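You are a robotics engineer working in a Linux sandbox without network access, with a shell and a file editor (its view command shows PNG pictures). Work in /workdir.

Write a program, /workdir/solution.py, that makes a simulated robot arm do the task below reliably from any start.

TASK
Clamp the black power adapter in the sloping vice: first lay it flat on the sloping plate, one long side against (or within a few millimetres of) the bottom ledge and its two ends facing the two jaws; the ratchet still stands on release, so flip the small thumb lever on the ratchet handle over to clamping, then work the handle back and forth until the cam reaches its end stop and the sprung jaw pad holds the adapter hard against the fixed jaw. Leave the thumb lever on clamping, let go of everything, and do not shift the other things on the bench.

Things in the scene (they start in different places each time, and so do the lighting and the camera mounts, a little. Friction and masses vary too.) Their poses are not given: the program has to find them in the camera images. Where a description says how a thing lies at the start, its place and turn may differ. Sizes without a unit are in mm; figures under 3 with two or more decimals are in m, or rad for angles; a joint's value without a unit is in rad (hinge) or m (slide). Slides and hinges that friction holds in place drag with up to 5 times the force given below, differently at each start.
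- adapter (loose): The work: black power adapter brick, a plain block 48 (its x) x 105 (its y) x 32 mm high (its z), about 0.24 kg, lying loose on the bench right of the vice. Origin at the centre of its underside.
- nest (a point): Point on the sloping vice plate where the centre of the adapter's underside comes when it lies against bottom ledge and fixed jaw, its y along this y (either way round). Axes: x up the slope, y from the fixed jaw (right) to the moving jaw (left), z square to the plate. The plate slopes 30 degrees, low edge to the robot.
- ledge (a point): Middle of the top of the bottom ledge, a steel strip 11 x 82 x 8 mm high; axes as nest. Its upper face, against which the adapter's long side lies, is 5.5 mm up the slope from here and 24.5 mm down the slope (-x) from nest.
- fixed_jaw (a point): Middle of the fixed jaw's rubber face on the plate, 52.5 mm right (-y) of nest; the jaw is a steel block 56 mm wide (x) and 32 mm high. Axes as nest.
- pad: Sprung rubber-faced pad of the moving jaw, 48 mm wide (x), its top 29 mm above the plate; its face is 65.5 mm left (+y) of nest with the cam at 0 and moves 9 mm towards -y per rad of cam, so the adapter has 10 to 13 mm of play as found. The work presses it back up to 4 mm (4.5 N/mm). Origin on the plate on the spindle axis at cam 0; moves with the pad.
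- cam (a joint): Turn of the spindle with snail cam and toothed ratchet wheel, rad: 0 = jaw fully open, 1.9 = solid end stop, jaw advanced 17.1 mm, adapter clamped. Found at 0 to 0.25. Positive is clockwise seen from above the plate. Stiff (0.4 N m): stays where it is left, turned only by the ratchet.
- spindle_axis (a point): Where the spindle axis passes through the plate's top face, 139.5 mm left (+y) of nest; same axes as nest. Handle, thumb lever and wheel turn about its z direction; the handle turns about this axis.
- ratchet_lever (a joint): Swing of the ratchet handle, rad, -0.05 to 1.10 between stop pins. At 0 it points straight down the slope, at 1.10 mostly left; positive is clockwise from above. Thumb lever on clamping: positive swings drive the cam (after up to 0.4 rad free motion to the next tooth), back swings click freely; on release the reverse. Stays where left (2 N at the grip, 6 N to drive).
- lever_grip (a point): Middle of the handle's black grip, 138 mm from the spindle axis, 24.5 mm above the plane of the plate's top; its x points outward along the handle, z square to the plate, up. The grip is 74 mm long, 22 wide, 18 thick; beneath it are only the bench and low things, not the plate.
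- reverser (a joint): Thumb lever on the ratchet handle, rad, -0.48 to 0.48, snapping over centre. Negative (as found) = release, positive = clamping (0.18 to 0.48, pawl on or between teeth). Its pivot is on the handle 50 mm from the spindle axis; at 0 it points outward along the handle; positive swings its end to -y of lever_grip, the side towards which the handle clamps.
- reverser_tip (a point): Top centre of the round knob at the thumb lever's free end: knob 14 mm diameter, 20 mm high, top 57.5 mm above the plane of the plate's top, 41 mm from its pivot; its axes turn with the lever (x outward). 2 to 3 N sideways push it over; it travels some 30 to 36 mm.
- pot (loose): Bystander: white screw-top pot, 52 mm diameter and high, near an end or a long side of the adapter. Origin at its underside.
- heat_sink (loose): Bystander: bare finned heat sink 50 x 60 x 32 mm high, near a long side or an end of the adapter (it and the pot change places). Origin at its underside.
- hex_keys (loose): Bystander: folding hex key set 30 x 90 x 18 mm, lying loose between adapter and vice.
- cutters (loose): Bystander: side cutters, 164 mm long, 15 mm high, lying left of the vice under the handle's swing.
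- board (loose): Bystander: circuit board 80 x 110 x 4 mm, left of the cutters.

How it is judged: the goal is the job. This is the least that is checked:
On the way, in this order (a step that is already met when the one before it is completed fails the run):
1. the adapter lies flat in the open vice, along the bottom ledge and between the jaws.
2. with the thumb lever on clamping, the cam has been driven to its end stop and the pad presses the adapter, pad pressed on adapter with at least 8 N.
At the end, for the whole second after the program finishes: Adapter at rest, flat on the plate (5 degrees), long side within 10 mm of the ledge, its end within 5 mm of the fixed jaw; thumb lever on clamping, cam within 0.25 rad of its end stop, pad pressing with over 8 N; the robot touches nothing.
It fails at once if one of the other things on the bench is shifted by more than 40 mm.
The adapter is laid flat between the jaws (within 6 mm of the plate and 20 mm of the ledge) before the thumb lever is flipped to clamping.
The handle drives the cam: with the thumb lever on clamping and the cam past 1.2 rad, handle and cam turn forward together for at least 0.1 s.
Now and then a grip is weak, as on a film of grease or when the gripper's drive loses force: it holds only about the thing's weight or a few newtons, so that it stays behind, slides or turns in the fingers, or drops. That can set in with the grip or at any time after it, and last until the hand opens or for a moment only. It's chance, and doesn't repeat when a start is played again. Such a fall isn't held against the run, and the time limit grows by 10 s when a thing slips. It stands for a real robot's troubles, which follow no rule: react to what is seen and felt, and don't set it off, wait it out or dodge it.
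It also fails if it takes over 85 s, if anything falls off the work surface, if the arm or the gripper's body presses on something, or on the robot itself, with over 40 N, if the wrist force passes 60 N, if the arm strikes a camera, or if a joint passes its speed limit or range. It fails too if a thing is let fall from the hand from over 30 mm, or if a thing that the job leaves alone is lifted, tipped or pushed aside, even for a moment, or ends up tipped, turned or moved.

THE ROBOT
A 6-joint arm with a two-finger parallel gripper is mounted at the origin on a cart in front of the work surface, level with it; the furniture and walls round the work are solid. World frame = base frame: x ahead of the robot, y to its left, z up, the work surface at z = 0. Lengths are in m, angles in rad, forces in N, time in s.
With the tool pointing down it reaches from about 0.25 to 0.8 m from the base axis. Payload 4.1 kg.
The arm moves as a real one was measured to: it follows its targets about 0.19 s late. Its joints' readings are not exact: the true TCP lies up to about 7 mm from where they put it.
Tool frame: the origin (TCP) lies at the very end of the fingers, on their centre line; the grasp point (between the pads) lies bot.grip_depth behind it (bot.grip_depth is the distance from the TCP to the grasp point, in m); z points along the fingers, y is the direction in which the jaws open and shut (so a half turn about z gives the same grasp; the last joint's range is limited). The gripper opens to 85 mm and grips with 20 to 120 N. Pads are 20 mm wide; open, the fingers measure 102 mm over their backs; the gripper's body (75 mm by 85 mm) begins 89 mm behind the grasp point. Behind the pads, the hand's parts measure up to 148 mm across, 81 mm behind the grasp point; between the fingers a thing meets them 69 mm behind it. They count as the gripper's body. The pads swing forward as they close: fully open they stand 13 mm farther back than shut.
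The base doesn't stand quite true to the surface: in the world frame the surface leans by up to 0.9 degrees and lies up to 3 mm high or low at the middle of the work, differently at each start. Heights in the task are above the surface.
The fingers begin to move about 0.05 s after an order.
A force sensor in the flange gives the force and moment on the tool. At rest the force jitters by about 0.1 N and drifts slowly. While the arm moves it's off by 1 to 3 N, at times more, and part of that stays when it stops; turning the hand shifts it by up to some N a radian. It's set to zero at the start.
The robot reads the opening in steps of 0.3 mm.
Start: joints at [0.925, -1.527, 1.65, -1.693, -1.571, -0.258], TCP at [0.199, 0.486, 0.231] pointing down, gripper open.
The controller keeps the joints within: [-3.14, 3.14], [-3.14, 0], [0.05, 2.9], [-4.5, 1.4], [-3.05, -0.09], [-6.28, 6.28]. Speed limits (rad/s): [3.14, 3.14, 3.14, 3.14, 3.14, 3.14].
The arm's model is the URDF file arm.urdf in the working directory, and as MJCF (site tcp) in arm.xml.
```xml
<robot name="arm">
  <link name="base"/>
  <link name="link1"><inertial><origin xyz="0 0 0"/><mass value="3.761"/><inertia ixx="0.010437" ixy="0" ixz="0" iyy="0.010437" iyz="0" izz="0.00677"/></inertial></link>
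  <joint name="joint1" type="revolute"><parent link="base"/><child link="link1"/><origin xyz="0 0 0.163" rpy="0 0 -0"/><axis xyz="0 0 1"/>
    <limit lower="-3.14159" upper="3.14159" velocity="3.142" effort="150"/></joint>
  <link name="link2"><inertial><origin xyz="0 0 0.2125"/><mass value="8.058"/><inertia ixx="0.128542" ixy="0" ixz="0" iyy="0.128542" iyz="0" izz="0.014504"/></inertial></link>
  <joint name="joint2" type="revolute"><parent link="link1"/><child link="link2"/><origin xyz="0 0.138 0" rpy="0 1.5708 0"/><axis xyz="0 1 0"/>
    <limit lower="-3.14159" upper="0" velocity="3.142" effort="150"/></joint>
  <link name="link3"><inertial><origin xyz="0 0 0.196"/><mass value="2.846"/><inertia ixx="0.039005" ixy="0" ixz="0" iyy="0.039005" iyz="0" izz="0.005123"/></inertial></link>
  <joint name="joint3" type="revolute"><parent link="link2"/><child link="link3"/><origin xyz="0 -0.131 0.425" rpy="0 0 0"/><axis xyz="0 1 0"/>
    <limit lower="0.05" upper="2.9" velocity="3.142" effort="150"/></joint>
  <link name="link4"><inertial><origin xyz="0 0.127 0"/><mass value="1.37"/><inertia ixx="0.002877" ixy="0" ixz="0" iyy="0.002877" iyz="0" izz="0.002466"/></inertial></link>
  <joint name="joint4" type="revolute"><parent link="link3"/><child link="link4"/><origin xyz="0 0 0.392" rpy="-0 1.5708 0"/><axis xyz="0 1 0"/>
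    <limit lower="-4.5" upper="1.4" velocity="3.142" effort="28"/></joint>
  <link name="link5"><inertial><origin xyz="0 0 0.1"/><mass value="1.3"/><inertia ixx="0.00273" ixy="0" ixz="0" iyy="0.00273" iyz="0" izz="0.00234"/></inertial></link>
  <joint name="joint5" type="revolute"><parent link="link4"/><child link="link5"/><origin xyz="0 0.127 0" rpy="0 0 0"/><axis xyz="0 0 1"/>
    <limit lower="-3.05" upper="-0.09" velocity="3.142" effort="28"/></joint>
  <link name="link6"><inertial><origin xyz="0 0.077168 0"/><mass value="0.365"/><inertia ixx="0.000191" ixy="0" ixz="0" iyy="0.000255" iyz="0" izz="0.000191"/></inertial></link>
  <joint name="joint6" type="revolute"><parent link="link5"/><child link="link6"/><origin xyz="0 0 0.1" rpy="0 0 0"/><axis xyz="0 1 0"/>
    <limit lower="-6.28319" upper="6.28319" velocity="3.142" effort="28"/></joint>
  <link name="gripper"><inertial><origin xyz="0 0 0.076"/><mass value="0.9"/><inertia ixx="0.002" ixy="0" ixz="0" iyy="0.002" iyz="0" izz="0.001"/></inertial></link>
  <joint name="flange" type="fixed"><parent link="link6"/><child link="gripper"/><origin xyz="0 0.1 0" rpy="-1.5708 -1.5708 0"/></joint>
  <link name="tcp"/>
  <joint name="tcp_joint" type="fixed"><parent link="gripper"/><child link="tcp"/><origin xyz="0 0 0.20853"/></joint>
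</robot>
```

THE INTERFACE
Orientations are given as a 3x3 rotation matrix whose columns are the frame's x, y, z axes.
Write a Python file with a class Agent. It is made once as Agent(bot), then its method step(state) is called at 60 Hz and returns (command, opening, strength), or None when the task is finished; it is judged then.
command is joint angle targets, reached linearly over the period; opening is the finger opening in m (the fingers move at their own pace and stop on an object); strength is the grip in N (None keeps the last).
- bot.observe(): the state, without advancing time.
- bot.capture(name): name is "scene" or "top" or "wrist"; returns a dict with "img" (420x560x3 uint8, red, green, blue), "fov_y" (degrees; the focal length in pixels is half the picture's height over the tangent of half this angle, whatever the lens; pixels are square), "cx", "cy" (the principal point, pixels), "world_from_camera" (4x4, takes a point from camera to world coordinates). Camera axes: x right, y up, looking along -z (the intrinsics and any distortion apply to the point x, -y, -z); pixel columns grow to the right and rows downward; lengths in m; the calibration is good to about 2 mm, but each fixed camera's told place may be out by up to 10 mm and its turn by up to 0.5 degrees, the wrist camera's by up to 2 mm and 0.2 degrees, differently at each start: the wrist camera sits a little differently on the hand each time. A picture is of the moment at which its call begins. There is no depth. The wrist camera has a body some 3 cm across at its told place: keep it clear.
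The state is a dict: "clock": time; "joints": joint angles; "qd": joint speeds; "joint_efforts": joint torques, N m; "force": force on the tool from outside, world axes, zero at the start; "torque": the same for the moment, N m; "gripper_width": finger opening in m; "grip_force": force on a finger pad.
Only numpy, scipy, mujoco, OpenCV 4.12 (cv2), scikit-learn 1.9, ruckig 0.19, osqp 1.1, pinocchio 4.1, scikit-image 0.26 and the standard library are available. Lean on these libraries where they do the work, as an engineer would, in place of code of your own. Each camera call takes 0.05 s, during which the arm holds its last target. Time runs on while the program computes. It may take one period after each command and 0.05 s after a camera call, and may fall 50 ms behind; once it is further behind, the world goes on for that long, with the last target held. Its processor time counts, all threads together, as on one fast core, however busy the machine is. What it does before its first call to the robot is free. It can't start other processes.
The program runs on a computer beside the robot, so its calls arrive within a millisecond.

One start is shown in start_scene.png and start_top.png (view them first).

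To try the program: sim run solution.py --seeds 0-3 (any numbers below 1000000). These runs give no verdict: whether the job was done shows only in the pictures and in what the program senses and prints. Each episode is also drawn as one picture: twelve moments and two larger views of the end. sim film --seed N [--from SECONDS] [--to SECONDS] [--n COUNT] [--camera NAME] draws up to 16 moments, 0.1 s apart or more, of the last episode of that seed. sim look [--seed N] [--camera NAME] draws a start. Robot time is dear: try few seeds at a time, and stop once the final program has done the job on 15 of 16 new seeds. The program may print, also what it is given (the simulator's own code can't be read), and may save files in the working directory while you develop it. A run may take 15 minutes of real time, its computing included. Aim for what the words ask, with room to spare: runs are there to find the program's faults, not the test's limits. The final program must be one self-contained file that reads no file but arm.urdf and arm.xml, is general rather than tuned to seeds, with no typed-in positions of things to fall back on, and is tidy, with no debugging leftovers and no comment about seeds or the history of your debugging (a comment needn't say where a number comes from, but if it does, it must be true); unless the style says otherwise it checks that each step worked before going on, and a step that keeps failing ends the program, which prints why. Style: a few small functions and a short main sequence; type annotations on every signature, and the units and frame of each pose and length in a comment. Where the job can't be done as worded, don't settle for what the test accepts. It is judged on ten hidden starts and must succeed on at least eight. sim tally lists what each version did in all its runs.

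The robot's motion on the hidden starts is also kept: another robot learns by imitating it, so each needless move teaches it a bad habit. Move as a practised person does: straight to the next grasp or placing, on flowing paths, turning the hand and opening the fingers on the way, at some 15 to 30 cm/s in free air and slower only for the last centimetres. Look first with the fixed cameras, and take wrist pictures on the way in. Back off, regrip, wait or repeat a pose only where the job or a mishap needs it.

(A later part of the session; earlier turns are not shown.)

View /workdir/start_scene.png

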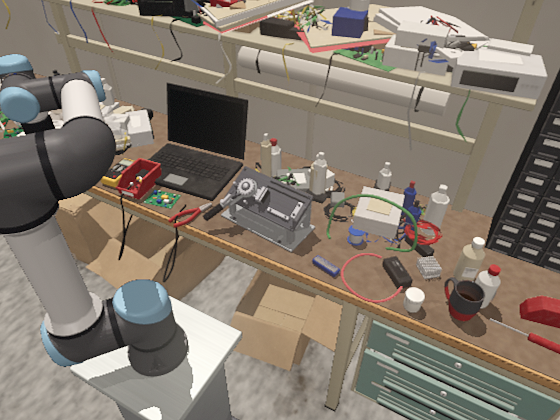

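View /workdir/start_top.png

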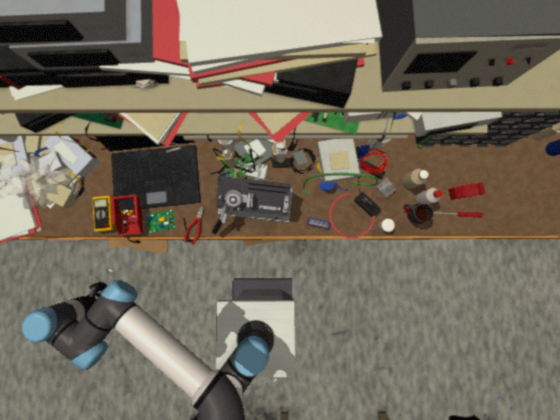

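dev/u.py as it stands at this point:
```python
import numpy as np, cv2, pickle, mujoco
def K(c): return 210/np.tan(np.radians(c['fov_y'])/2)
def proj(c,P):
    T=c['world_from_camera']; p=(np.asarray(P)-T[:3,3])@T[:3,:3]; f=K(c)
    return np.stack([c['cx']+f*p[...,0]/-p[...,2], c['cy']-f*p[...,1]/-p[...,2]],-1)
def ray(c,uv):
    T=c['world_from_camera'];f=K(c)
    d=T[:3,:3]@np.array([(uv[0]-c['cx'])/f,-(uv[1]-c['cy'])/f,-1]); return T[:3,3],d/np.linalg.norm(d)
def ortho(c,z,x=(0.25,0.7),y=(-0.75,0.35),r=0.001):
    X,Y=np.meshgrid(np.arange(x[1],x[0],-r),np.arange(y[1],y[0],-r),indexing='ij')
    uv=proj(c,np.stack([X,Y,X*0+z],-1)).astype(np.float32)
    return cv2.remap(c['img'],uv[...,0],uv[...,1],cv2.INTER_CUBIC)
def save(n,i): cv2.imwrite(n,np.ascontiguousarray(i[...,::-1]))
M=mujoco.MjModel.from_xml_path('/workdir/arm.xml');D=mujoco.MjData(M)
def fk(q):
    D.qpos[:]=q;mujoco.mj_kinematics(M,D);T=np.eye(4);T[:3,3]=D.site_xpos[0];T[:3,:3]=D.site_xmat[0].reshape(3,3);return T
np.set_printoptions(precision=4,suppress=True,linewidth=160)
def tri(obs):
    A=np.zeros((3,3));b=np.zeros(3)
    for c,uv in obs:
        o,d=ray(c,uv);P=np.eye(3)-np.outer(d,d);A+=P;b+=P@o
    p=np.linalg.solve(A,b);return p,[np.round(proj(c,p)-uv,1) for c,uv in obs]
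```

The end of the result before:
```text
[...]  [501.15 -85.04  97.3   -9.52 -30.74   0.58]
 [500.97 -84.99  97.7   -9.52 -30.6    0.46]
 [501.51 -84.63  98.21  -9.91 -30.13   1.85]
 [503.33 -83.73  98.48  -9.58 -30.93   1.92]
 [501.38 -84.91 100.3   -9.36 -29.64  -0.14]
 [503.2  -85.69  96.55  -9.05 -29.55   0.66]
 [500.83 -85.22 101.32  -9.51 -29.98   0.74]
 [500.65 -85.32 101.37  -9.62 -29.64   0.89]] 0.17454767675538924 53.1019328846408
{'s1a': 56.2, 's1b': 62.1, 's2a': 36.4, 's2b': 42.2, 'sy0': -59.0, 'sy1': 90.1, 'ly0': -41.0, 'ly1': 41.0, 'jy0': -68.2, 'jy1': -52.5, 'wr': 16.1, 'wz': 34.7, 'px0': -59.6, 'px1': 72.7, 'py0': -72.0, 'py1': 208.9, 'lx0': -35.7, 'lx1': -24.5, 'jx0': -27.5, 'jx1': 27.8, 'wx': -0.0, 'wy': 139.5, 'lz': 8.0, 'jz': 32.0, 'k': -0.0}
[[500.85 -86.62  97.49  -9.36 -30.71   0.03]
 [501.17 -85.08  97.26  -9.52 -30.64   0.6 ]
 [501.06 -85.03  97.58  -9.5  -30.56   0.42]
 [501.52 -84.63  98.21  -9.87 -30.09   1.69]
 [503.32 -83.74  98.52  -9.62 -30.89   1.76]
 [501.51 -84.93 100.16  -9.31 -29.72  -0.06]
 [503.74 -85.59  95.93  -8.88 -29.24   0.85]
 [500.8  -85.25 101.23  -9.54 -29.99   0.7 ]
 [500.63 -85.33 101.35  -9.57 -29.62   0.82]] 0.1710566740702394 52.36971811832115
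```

```bash
cd /workdir/dev; cat > v.py <<'E'
from u import *
from scipy.spatial.transform import Rotation as Ro
out,log=pickle.load(open('survey.pkl','rb'));X=pickle.load(open('X.pkl','rb'))
def rect(i,z,th,xr,yr,o=(0,139.5)):
    R=Ro.from_euler('ZYX',X[i,3:],degrees=True).as_matrix();t=X[i,:3]
    a,b=np.meshgrid(np.arange(*xr,.2),np.arange(yr[1],yr[0],-.2))
    P=np.stack([a,b,a*0+z],-1)@Ro.from_euler('z',th).as_matrix().T+[*o,0]
    uv=proj(out[i],(P@R.T+t)/1000).astype(np.float32);im=cv2.remap(out[i]['img'],uv[...,0],uv[...,1],cv2.INTER_CUBIC)
    for x in range(xr[0],xr[1],10):
        for y in range(yr[0],yr[1],10): cv2.circle(im,(int((x-xr[0])*5),int((yr[1]-y)*5)),3 if x==0 or y==0 else 1,(255,0,0),-1)
    return im
save('a.png',np.vstack([np.hstack([rect(i,z,np.pi-.64,(-40,190),(-40,40)) for i in (6,)]) for z in (33.5,57.5)]+[rect(0,z,np.pi-.64,(-40,190),(-40,40)) for z in (33.5,57.5)]))
for i in (9,10):
  print(out[i]['img'][170:260:20,280:330:10].reshape(-1,3).tolist())
save('b.png',cv2.resize(out[10]['img'][100:320,170:390],None,fx=4,fy=4,interpolation=cv2.INTER_CUBIC))
E
python v.py >/dev/null
```

View /workdir/dev/a.png

View /workdir/dev/b.png

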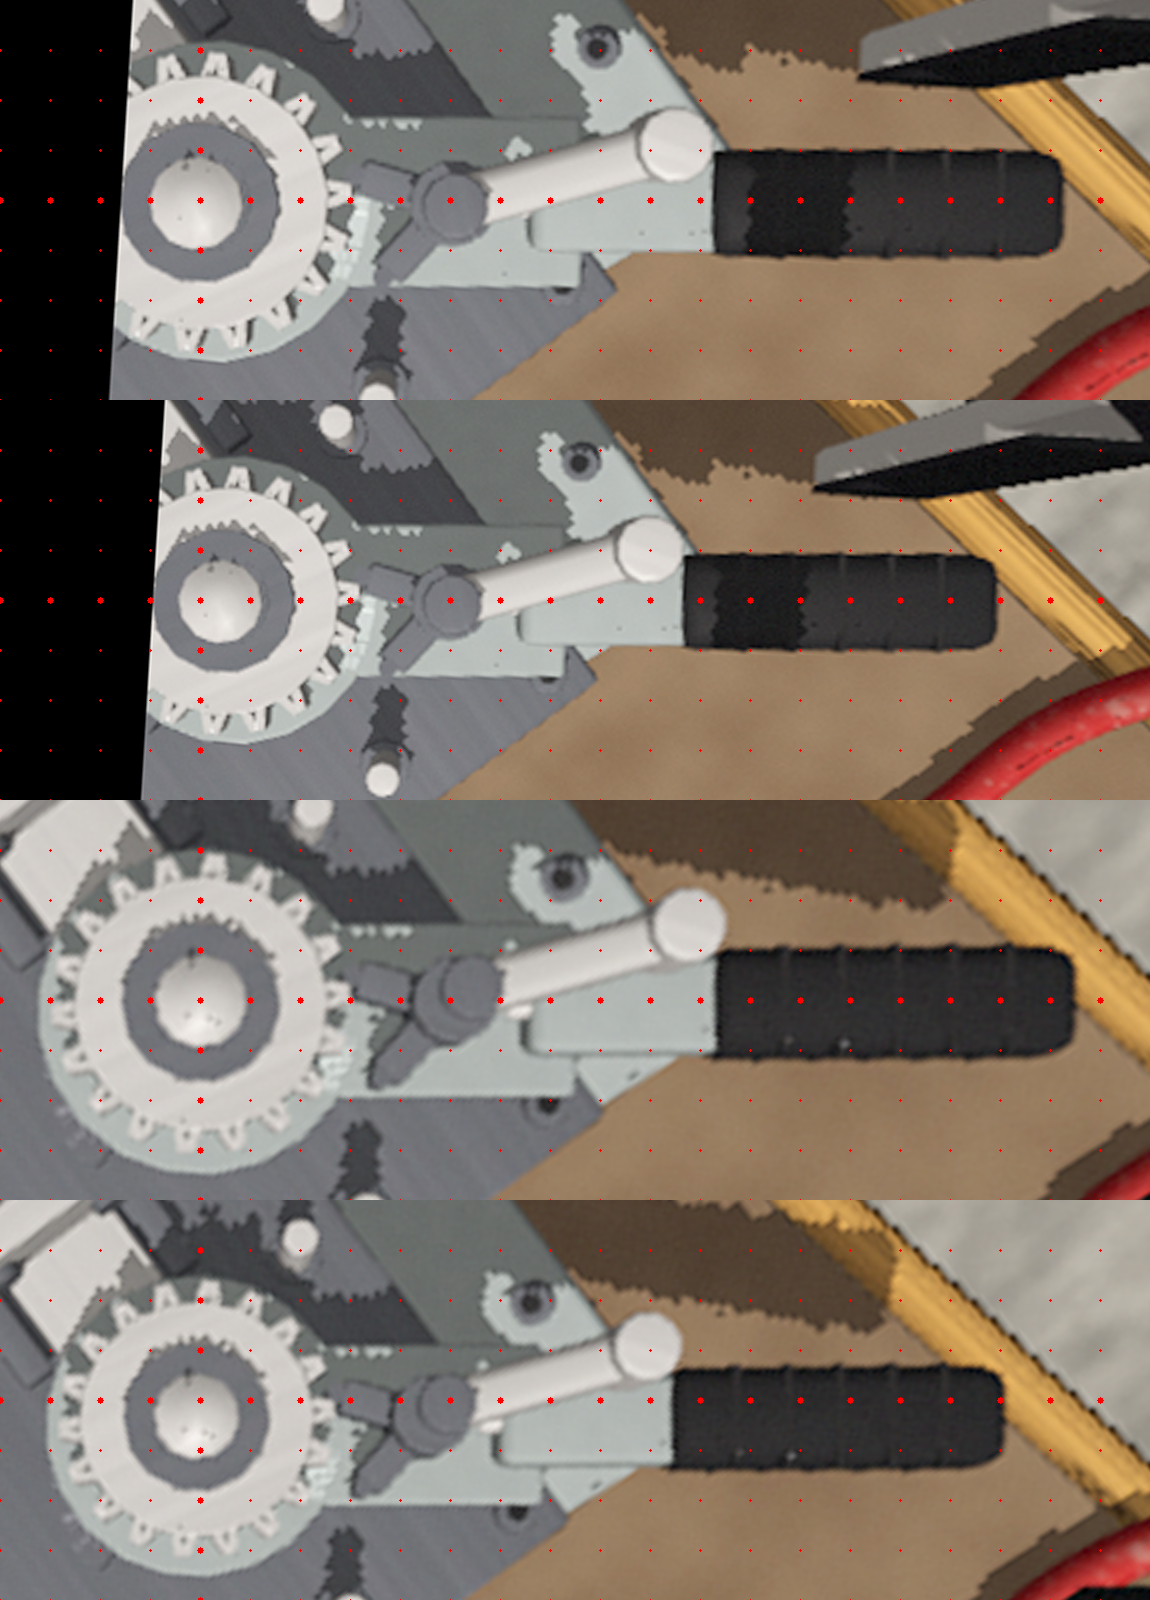

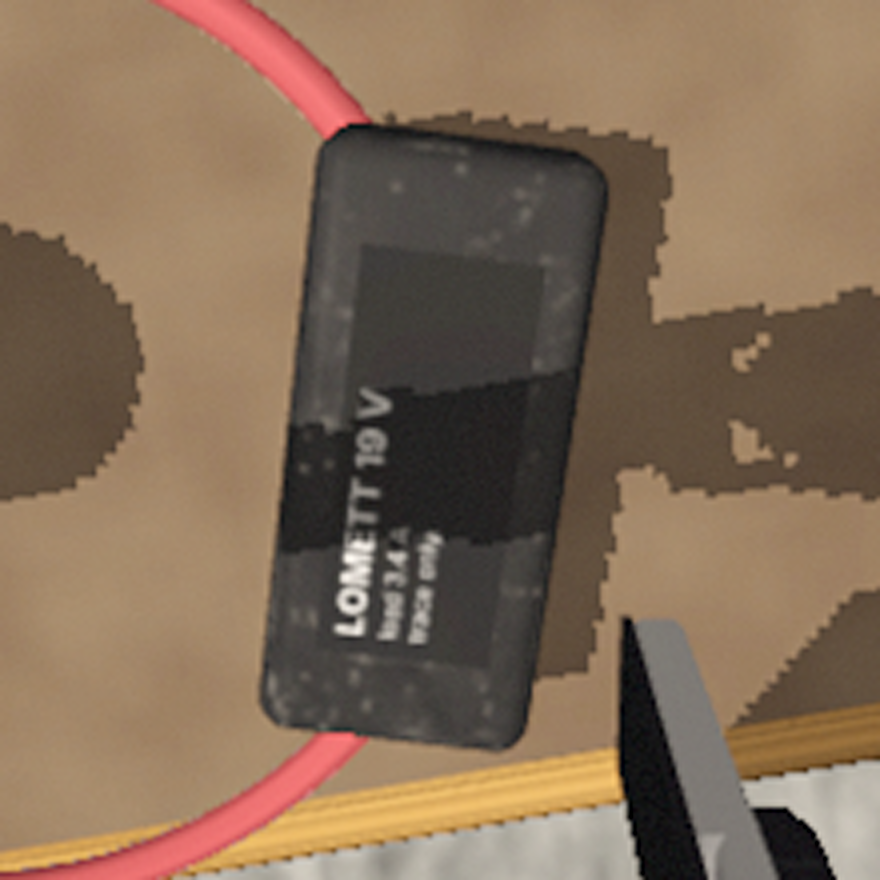

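```bash
cd /workdir; cat > solution.py <<'E'
"""Lay the power adapter in the sloping vice, flip the thumb lever and ratchet the jaw shut.

Lengths are in m, angles in rad, forces in N, times in s. A pose is a 4x4 matrix; it is in the
world frame unless a comment names another. The frames are
  nest:    x up the slope, y towards the moving jaw, z square to the plate;
  handle:  on the spindle axis in the plate's top, x outward along the handle, z as nest;
  adapter: centre of its underside, y along its length, z up;
  tool:    at the TCP, z along the fingers, y across the jaws, the wrist camera on the +x side.
"""
from collections.abc import Callable, Generator
from typing import Any

import cv2
import mujoco
import numpy as np
from scipy.spatial.transform import Rotation

Array = np.ndarray
Command = tuple[Array, float, float]  # joint targets (rad), opening (m), strength (N)
Steps = Generator[Command, None, Any]

SLOPE = np.radians(30)
NEST_HEIGHT = 0.100                       # m, of the nest above the bench
SPINDLE_Y = 0.1395                        # m, nest frame
ADAPTER = np.array([0.048, 0.105, 0.032])  # m, size in its own frame
WORK_MIDDLE = (0.5, 0.0)                  # m, world x, y: centre of the searched part of the bench
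HOLD_HEIGHT = 0.010                       # m, TCP above the adapter's underside: clears the ledge
OPEN, FORK = 0.066, 0.030                 # m, openings round the adapter and round the handle
LEAN = 0.35                               # rad, hand leant towards the spindle: keeps the arm unfolded
SWING = (0.0, 1.05)                       # rad, stroke of the handle, short of both stop pins
GRIP_RADIUS = 0.145                       # m, handle frame x of the fingers on the grip
LAG = 0.19                                # s, of the arm behind its targets
ATTEMPTS = 4


class Failure(Exception):
    """A step that cannot be made to work; it ends the program."""


# ---------------------------------------------------------------- geometry

def frame(x: float = 0, y: float = 0, z: float = 0,
          yaw: float = 0, pitch: float = 0, roll: float = 0) -> Array:
    """Pose shifted by x, y, z (m), then turned about its z, y and x (rad)."""
    pose = np.eye(4)
    pose[:3, :3] = Rotation.from_euler("ZYX", [yaw, pitch, roll]).as_matrix()
    pose[:3, 3] = x, y, z
    return pose


def handle_frame(nest: Array, angle: float) -> Array:
    """World pose of the handle frame at a swing angle (rad)."""
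    return nest @ frame(y=SPINDLE_Y, yaw=np.pi - angle)


def moved(pose: Array, edges: Array) -> Array:
    """Edges given in the frame of a pose, expressed in the world."""
    return np.hstack([edges[:, :3] @ pose[:3, :3].T + pose[:3, 3], edges[:, 3:] @ pose[:3, :3].T])


# Edges are rows of (point in m, unit tangent); the camera sees the brighter side on their left.

def line(start: Array, end: Array, pitch: float = 0.004) -> Array:
    """Edges along a line, about a pitch (m) apart, sparing its ends."""
    length = np.linalg.norm(end - start)
    count = max(3, round(length / pitch))
    along = np.linspace(0.12, 0.88, count)[:, None] * (end - start)
    return np.hstack([start + along, np.tile((end - start) / length, (count, 1))])


def rectangle(x0: float, x1: float, y0: float, y1: float, z: float) -> Array:
    """Edges of a bright rectangle (m) at height z; with y0 > y1 it is a dark one."""
    corners = np.array([[x0, y0, z], [x1, y0, z], [x1, y1, z], [x0, y1, z]])
    return np.vstack([line(corners[i - 1], corners[i]) for i in range(4)])


def disc(x: float, y: float, z: float, radius: float, sense: int) -> Array:
    """Edges of a bright (sense 1) or dark (sense -1) disc; centre and radius in m."""
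    turn = sense * np.linspace(0, 2 * np.pi, 32, endpoint=False)
    cos, sin, zero = np.cos(turn), np.sin(turn), np.zeros_like(turn)
    return np.c_[x + radius * cos, y + radius * sin, z + zero, -sense * sin, sense * cos, zero]


def dark_block(pose: Array, size: Array, eye: Array, rounding: float = 0.005) -> Array:
    """World edges of the outline of a dark rounded block (origin under its centre) from an eye."""
    half = size / 2 - rounding
    centre = np.array([0, 0, size[2] / 2])
    eye = pose[:3, :3].T @ (eye - pose[:3, 3]) - centre
    outline = []
    for axis in range(3):
        i, j = (axis + 1) % 3, (axis + 2) % 3
        for side_i, side_j in ((1, 1), (1, -1), (-1, 1), (-1, -1)):
            if (side_i * eye[i] > half[i]) == (side_j * eye[j] > half[j]):
                continue
            middle, along = np.zeros(3), np.eye(3)[axis]
            middle[[i, j]] = side_i * half[i], side_j * half[j]
            left = np.cross(eye - middle, along)
            sense = np.sign(left @ middle)
            middle += centre + sense * rounding * left / np.linalg.norm(left)
            reach = sense * half[axis] * along
            outline.append(line(middle - reach, middle + reach, 0.003))
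    return moved(pose, np.vstack(outline))


VICE_EDGES = np.vstack([                                   # nest frame
    rectangle(0.0563, 0.0621, 0.0901, -0.0590, 0),         # the plate's two slots
    rectangle(0.0364, 0.0422, 0.0901, -0.0590, 0),
    rectangle(-0.0355, -0.0245, -0.041, 0.041, 0.008),     # ledge
    rectangle(-0.0277, 0.0277, -0.0684, -0.0527, 0.032),   # fixed jaw
    disc(0, SPINDLE_Y, 0.0347, 0.0161, -1)])               # washer on the ratchet wheel
THUMB_EDGES = np.vstack([                                  # thumb lever's frame, on its pivot
    disc(0.041, 0, 0.0575, 0.007, 1),
    line(np.array([0.008, -0.005, 0.042]), np.array([0.034, -0.005, 0.042]), 0.002),
    line(np.array([0.034, 0.005, 0.042]), np.array([0.008, 0.005, 0.042]), 0.002)])
HAND_ON_ADAPTER = frame(z=HOLD_HEIGHT, yaw=-np.pi / 2, roll=np.pi)  # tool in the adapter frame


# ---------------------------------------------------------------- vision

class View:
    """One picture, and the matching of model edges to it."""

    def __init__(self, shot: dict, warm: bool = False) -> None:
        """warm: count brown as bright, which parts black things from shadows on the bench."""
        self.axes, self.eye = shot["world_from_camera"][:3, :3], shot["world_from_camera"][:3, 3]
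        image = shot["img"].astype(np.float32)
        self.focal = image.shape[0] / 2 / np.tan(np.radians(shot["fov_y"]) / 2)  # px
        self.centre = np.array([shot["cx"], shot["cy"]])                         # px
        red, green, blue = cv2.split(image)
        self.shade = cv2.log(cv2.GaussianBlur(
            red + cv2.max(red - blue, 0) if warm else green, (0, 0), 0.7) + 12)
        self.clear = np.zeros(red.shape, np.uint8)
        self.clear[3:-3, 3:-3] = 1
        smooth = cv2.GaussianBlur(self.shade, (0, 0), 0.9)
        right, down = (cv2.Sobel(smooth, -1, i, 1 - i, scale=1 / 8) for i in (1, 0))
        size = cv2.magnitude(right, down) + 0.06
        self.slope = cv2.merge([right / size, down / size])  # gradient, saturating towards 1

    def hide_hand(self, tool: Array, width: float) -> None:
        """Ignore what the hand covers, given its pose and its opening (m)."""
        inner = width / 2 - 0.001
        blocks = [((-0.012, 0.012), (side * inner, side * (inner + 0.011)), (-0.06, -0.002))
                  for side in (-1, 1)] + [((-0.02, 0.018), (-0.07, 0.07), (-0.1, -0.052))]
        for block in blocks:  # tool frame
            corners = np.stack(np.meshgrid(*block), -1).reshape(-1, 3)
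            pixels = self.project(corners @ tool[:3, :3].T + tool[:3, 3]).astype(np.int32)
            cv2.fillConvexPoly(self.clear, cv2.convexHull(pixels), 0)
        self.slope *= self.clear[..., None]

    def project(self, points: Array) -> Array:
        """Pixels of world points."""
        local = (points - self.eye) @ self.axes
        return self.centre + self.focal * local[:, :2] * [1, -1] / -local[:, 2:]

    def slid(self, pose: Array, shift: Array, normal: Array) -> Array:
        """The pose, moved square to a world normal until it is seen a shift (px) further on."""
        right, down = (self.project(pose[None, :3, 3])[0] + shift - self.centre) / self.focal
        ray = self.axes @ [right, -down, -1]
        pose = pose.copy()
        pose[:3, 3] = self.eye + ray * ((pose[:3, 3] - self.eye) @ normal) / (ray @ normal)
        return pose

    def trace(self, edges: Array) -> tuple[Array, Array, Array]:
        """Pixels of world edges, their normals towards the bright side, and which are in sight."""
        pixels = self.project(edges[:, :3])
        along = self.project(edges[:, :3] + 1e-3 * edges[:, 3:]) - pixels
        normals = along[:, ::-1] * [1, -1] / np.linalg.norm(along, axis=1, keepdims=True)
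        return pixels, normals, sample(self.clear, pixels[:, None])[:, 0] > 0

    def score(self, edges: Array) -> float:
        """How well the edges in sight lie on the picture's: near 0 by chance, at most 1."""
        pixels, normals, seen = self.trace(edges)
        found = sample(self.slope, pixels[:, None])[:, 0]
        return float((found * normals)[seen].sum() / max(seen.sum(), len(seen) / 4))

    def sweep(self, edges: Array, reach: int) -> tuple[float, Array]:
        """The best score of the edges when shifted by up to reach (px), and that shift (px)."""
        pixels, normals, seen = self.trace(edges)
        if not seen.any():
            return 0.0, np.zeros(2)
        cells = np.rint(pixels[seen]).astype(int)
        low = cells.min(axis=0)
        span = cells.max(axis=0) - low + 1
        stencil = np.zeros((span[1], span[0], 2), np.float32)
        np.add.at(stencil, tuple((cells - low).T[::-1]), normals[seen] / seen.sum())
        crop = np.c_[np.eye(2), reach - low]
        window = cv2.warpAffine(self.slope, crop, tuple(span + 2 * reach), flags=cv2.INTER_NEAREST)
        _, best, _, where = cv2.minMaxLoc(cv2.matchTemplate(window, stencil, cv2.TM_CCORR))
        return best, np.array(where, float) - reach

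    def search(self, model: Callable[[Array], Array], poses: list[Array], normal: Array,
               reach: int) -> Array:
        """The best of the poses, each free to slide up to reach (px) square to a world normal."""
        results = [self.sweep(model(pose), reach) for pose in poses]
        best = int(np.argmax([score for score, _ in results]))
        return self.slid(poses[best], results[best][1], normal)

    def refine(self, model: Callable[[Array], Array], pose: Array, spread: Array) -> Array:
        """Fit a pose to the nearest edges; spread is its doubt along (m) and about (rad) its axes."""
        drift = np.zeros(6)
        for reach in (7, 5, 4, 3, 2, 2):  # px
            edges = model(pose)
            pixels, normals, seen = self.trace(edges)
            steps = np.arange(-reach - 0.5, reach + 0.6, 0.25)
            shades = sample(self.shade, pixels[:, None] + normals[:, None] * steps[:, None])
            rise = shades[:, 4:] - shades[:, :-4]
            miss = steps[2:-2][rise.argmax(axis=1)]
            trust = seen * np.clip(rise.max(axis=1) / 0.15 - 0.3, 0, 1)
            lever, axes = edges[:, :3] - pose[:3, 3], pose[:3, :3].T
            motions = [*axes, *(np.cross(axis, lever) for axis in axes)]
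            jacobian = np.stack([((self.project(edges[:, :3] + 1e-4 * motion) - pixels)
                                  * normals).sum(axis=1) / 1e-4 for motion in motions], axis=1)
            step = np.zeros(6)
            for _ in range(4):
                weighted = jacobian.T * trust / (1 + ((miss - jacobian @ step) * 4 / reach) ** 2) ** 2
                step = np.linalg.solve(weighted @ jacobian + np.diag(spread ** -2.0),
                                       weighted @ miss - drift / spread ** 2)
            drift += step
            pose = pose @ frame(*step[:3], *step[:2:-1])
        return pose


def sample(image: Array, pixels: Array) -> Array:
    """Values of an image at a grid of pixels, zero outside it."""
    return cv2.remap(image, pixels.astype(np.float32), None, cv2.INTER_LINEAR)


def vice_model(nest: Array) -> Array:
    """World edges of the vice's fixed parts."""
    return moved(nest, VICE_EDGES)


def find_vice(shot: dict) -> Array:
    """Rough nest pose from the top camera."""
    view, up = View(shot), np.array([0, 0, 1.0])
    nest = frame(*WORK_MIDDLE, NEST_HEIGHT, pitch=-SLOPE)
    yaw = 0.0
    for step, count, reach in ((0.05, 10, 70), (0.0125, 4, 5)):
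        yaws = yaw + step * np.arange(-count, count + 1)
        nest = view.search(vice_model, [frame(*nest[:3, 3], a, -SLOPE) for a in yaws], up, reach)
        yaw = np.arctan2(nest[1, 0], nest[0, 0])
    return nest


def find_adapter(shot: dict, nest: Array) -> Array:
    """Rough pose of the adapter on the bench right of the vice, from the top camera."""
    view, up = View(shot, warm=True), np.array([0, 0, 1.0])
    adapter = frame(nest[0, 3], nest[1, 3] - 0.3)
    for step, count, reach in ((np.pi / 24, 12, 55), (0.03, 4, 5)):
        poses = [adapter @ frame(yaw=step * i) for i in range(-count, count + 1)]
        adapter = view.search(lambda pose: dark_block(pose, ADAPTER, view.eye), poses, up, reach)
    return adapter
E
cat > dev/t.py <<'E'
import sys,time;sys.path.insert(0,'..')
from u import *
from solution import *
import solution as S
def draw(img,view,E,k=1):
    im=cv2.resize(img,None,fx=k,fy=k,interpolation=cv2.INTER_CUBIC);p,n,s=view.trace(E)
    for a,b in zip(p,s): cv2.circle(im,tuple(np.rint((a+.5)*k-.5).astype(int)),1,(255,0,0) if b else (0,0,255),-1)
    return im
if __name__=='__main__':
  ims=[]
  for i in range(8):
    c=pickle.load(open(f'cap{i}.pkl','rb'))['top'];t=time.process_time();n=find_vice(c);t1=time.process_time();a=find_adapter(c,n);v=View(c);w=View(c,True)
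    print(n[:3,3],np.degrees(np.arctan2(n[1,0],n[0,0])).round(1),round(v.score(vice_model(n)),2),a[:3,3],round(w.score(dark_block(a,ADAPTER,w.eye)),2),round(t1-t,2),round(time.process_time()-t1,2))
    ims.append(draw(c['img'],v,np.vstack([vice_model(n),dark_block(a,ADAPTER,v.eye)]),3)[450:800,560:1400])
  save('a.png',np.vstack([np.hstack(ims[i:i+2]) for i in range(0,8,2)]))
  out,log=pickle.load(open('survey.pkl','rb'))
  c=pickle.load(open(f'cap1.pkl','rb'))['top'];n0=find_vice(c);a0=find_adapter(c,n0);ims=[]
  for i,c in enumerate(out):
    t=time.process_time();v=View(c,i>8);v.hide_hand(fk(c['q']),.085)
    m=vice_model if i<9 else lambda p:dark_block(p,ADAPTER,v.eye);p=n0 if i<9 else a0
    t1=time.process_time();p=v.search(m,[p@frame(yaw=y) for y in (-.03,0,.03)],np.array([0,0,1.]),40);t2=time.process_time();p=v.refine(m,p,np.array([.01,.01,.01,.01,.01,.05]))
    print(p[:3,3],Rotation.from_matrix(p[:3,:3]).as_euler('ZYX',degrees=True),round(v.score(m(p)),2),np.diff([t,t1,t2,time.process_time()]))
    ims.append(draw(c['img'],v,m(p)))
  ims.append(ims[0]*0);save('b.png',np.vstack([np.hstack(ims[i:i+3]) for i in range(0,12,3)]))
E
cd dev; python t.py
```

View /workdir/dev/a.png

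View /workdir/dev/b.png

```text
[0.5771 0.0219 0.1   ] 10.0 0.43 [ 0.7753 -0.455   0.    ] 0.62 0.11 0.08
[ 0.517  -0.0827  0.1   ] -8.6 0.45 [ 0.4971 -0.4817  0.    ] 0.8 0.08 0.08
[ 0.5577 -0.0822  0.1   ] 3.6 0.38 [ 0.5067 -0.4262  0.    ] 0.8 0.07 0.08
[ 0.593 -0.069  0.1  ] 8.6 0.48 [ 0.5097 -0.4083  0.    ] 0.79 0.08 0.09
[ 0.499  -0.0428  0.1   ] -5.0 0.43 [ 0.5565 -0.4039  0.    ] 0.78 0.07 0.08
[ 0.5683 -0.0489  0.1   ] 9.3 0.42 [ 0.5045 -0.5003  0.    ] 0.76 0.07 0.08
[ 0.5674 -0.0439  0.1   ] -9.3 0.44 [ 0.4964 -0.4841  0.    ] 0.81 0.07 0.07
[ 0.5573 -0.0194  0.1   ] -0.0 0.4 [ 0.5143 -0.4419  0.    ] 0.81 0.07 0.08
[ 0.5004 -0.0865  0.0982] [ -9.4102 -30.0459   0.4755] 0.75 [0.0045 0.0131 0.0066]
[ 0.5008 -0.085   0.0977] [ -9.5775 -30.2095   0.5789] 0.75 [0.0034 0.0142 0.0058]
[ 0.5008 -0.085   0.0979] [ -9.5586 -30.2108   0.5865] 0.74 [0.0031 0.0184 0.005 ]
[ 0.5011 -0.0846  0.0991] [ -9.6513 -29.9576   0.7829] 0.73 [0.0036 0.0201 0.0059]
[ 0.502  -0.0841  0.1   ] [ -9.8123 -30.0562   0.7442] 0.66 [0.0039 0.0116 0.0062]
[ 0.5017 -0.0851  0.0997] [ -9.443  -29.8253   0.3076] 0.73 [0.0036 0.0136 0.0057]
[ 0.5009 -0.0857  0.094 ] [-10.8678 -29.9655   1.0852] 0.26 [0.003  0.0059 0.0055]
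[ 0.5006 -0.0852  0.1012] [ -9.5117 -29.8373   0.5864] 0.64 [0.0041 0.021  0.0062]
[ 0.5006 -0.0851  0.1011] [ -9.2444 -29.6617   0.2408] 0.71 [0.0043 0.0164 0.0065]
[ 0.4835 -0.4782 -0.0136] [72.4159  0.0287 -0.0007] 0.81 [0.0052 0.0107 0.0069]
[ 0.4836 -0.4782 -0.0133] [72.509   0.0757 -0.0045] 0.82 [0.0051 0.0118 0.0068]
```

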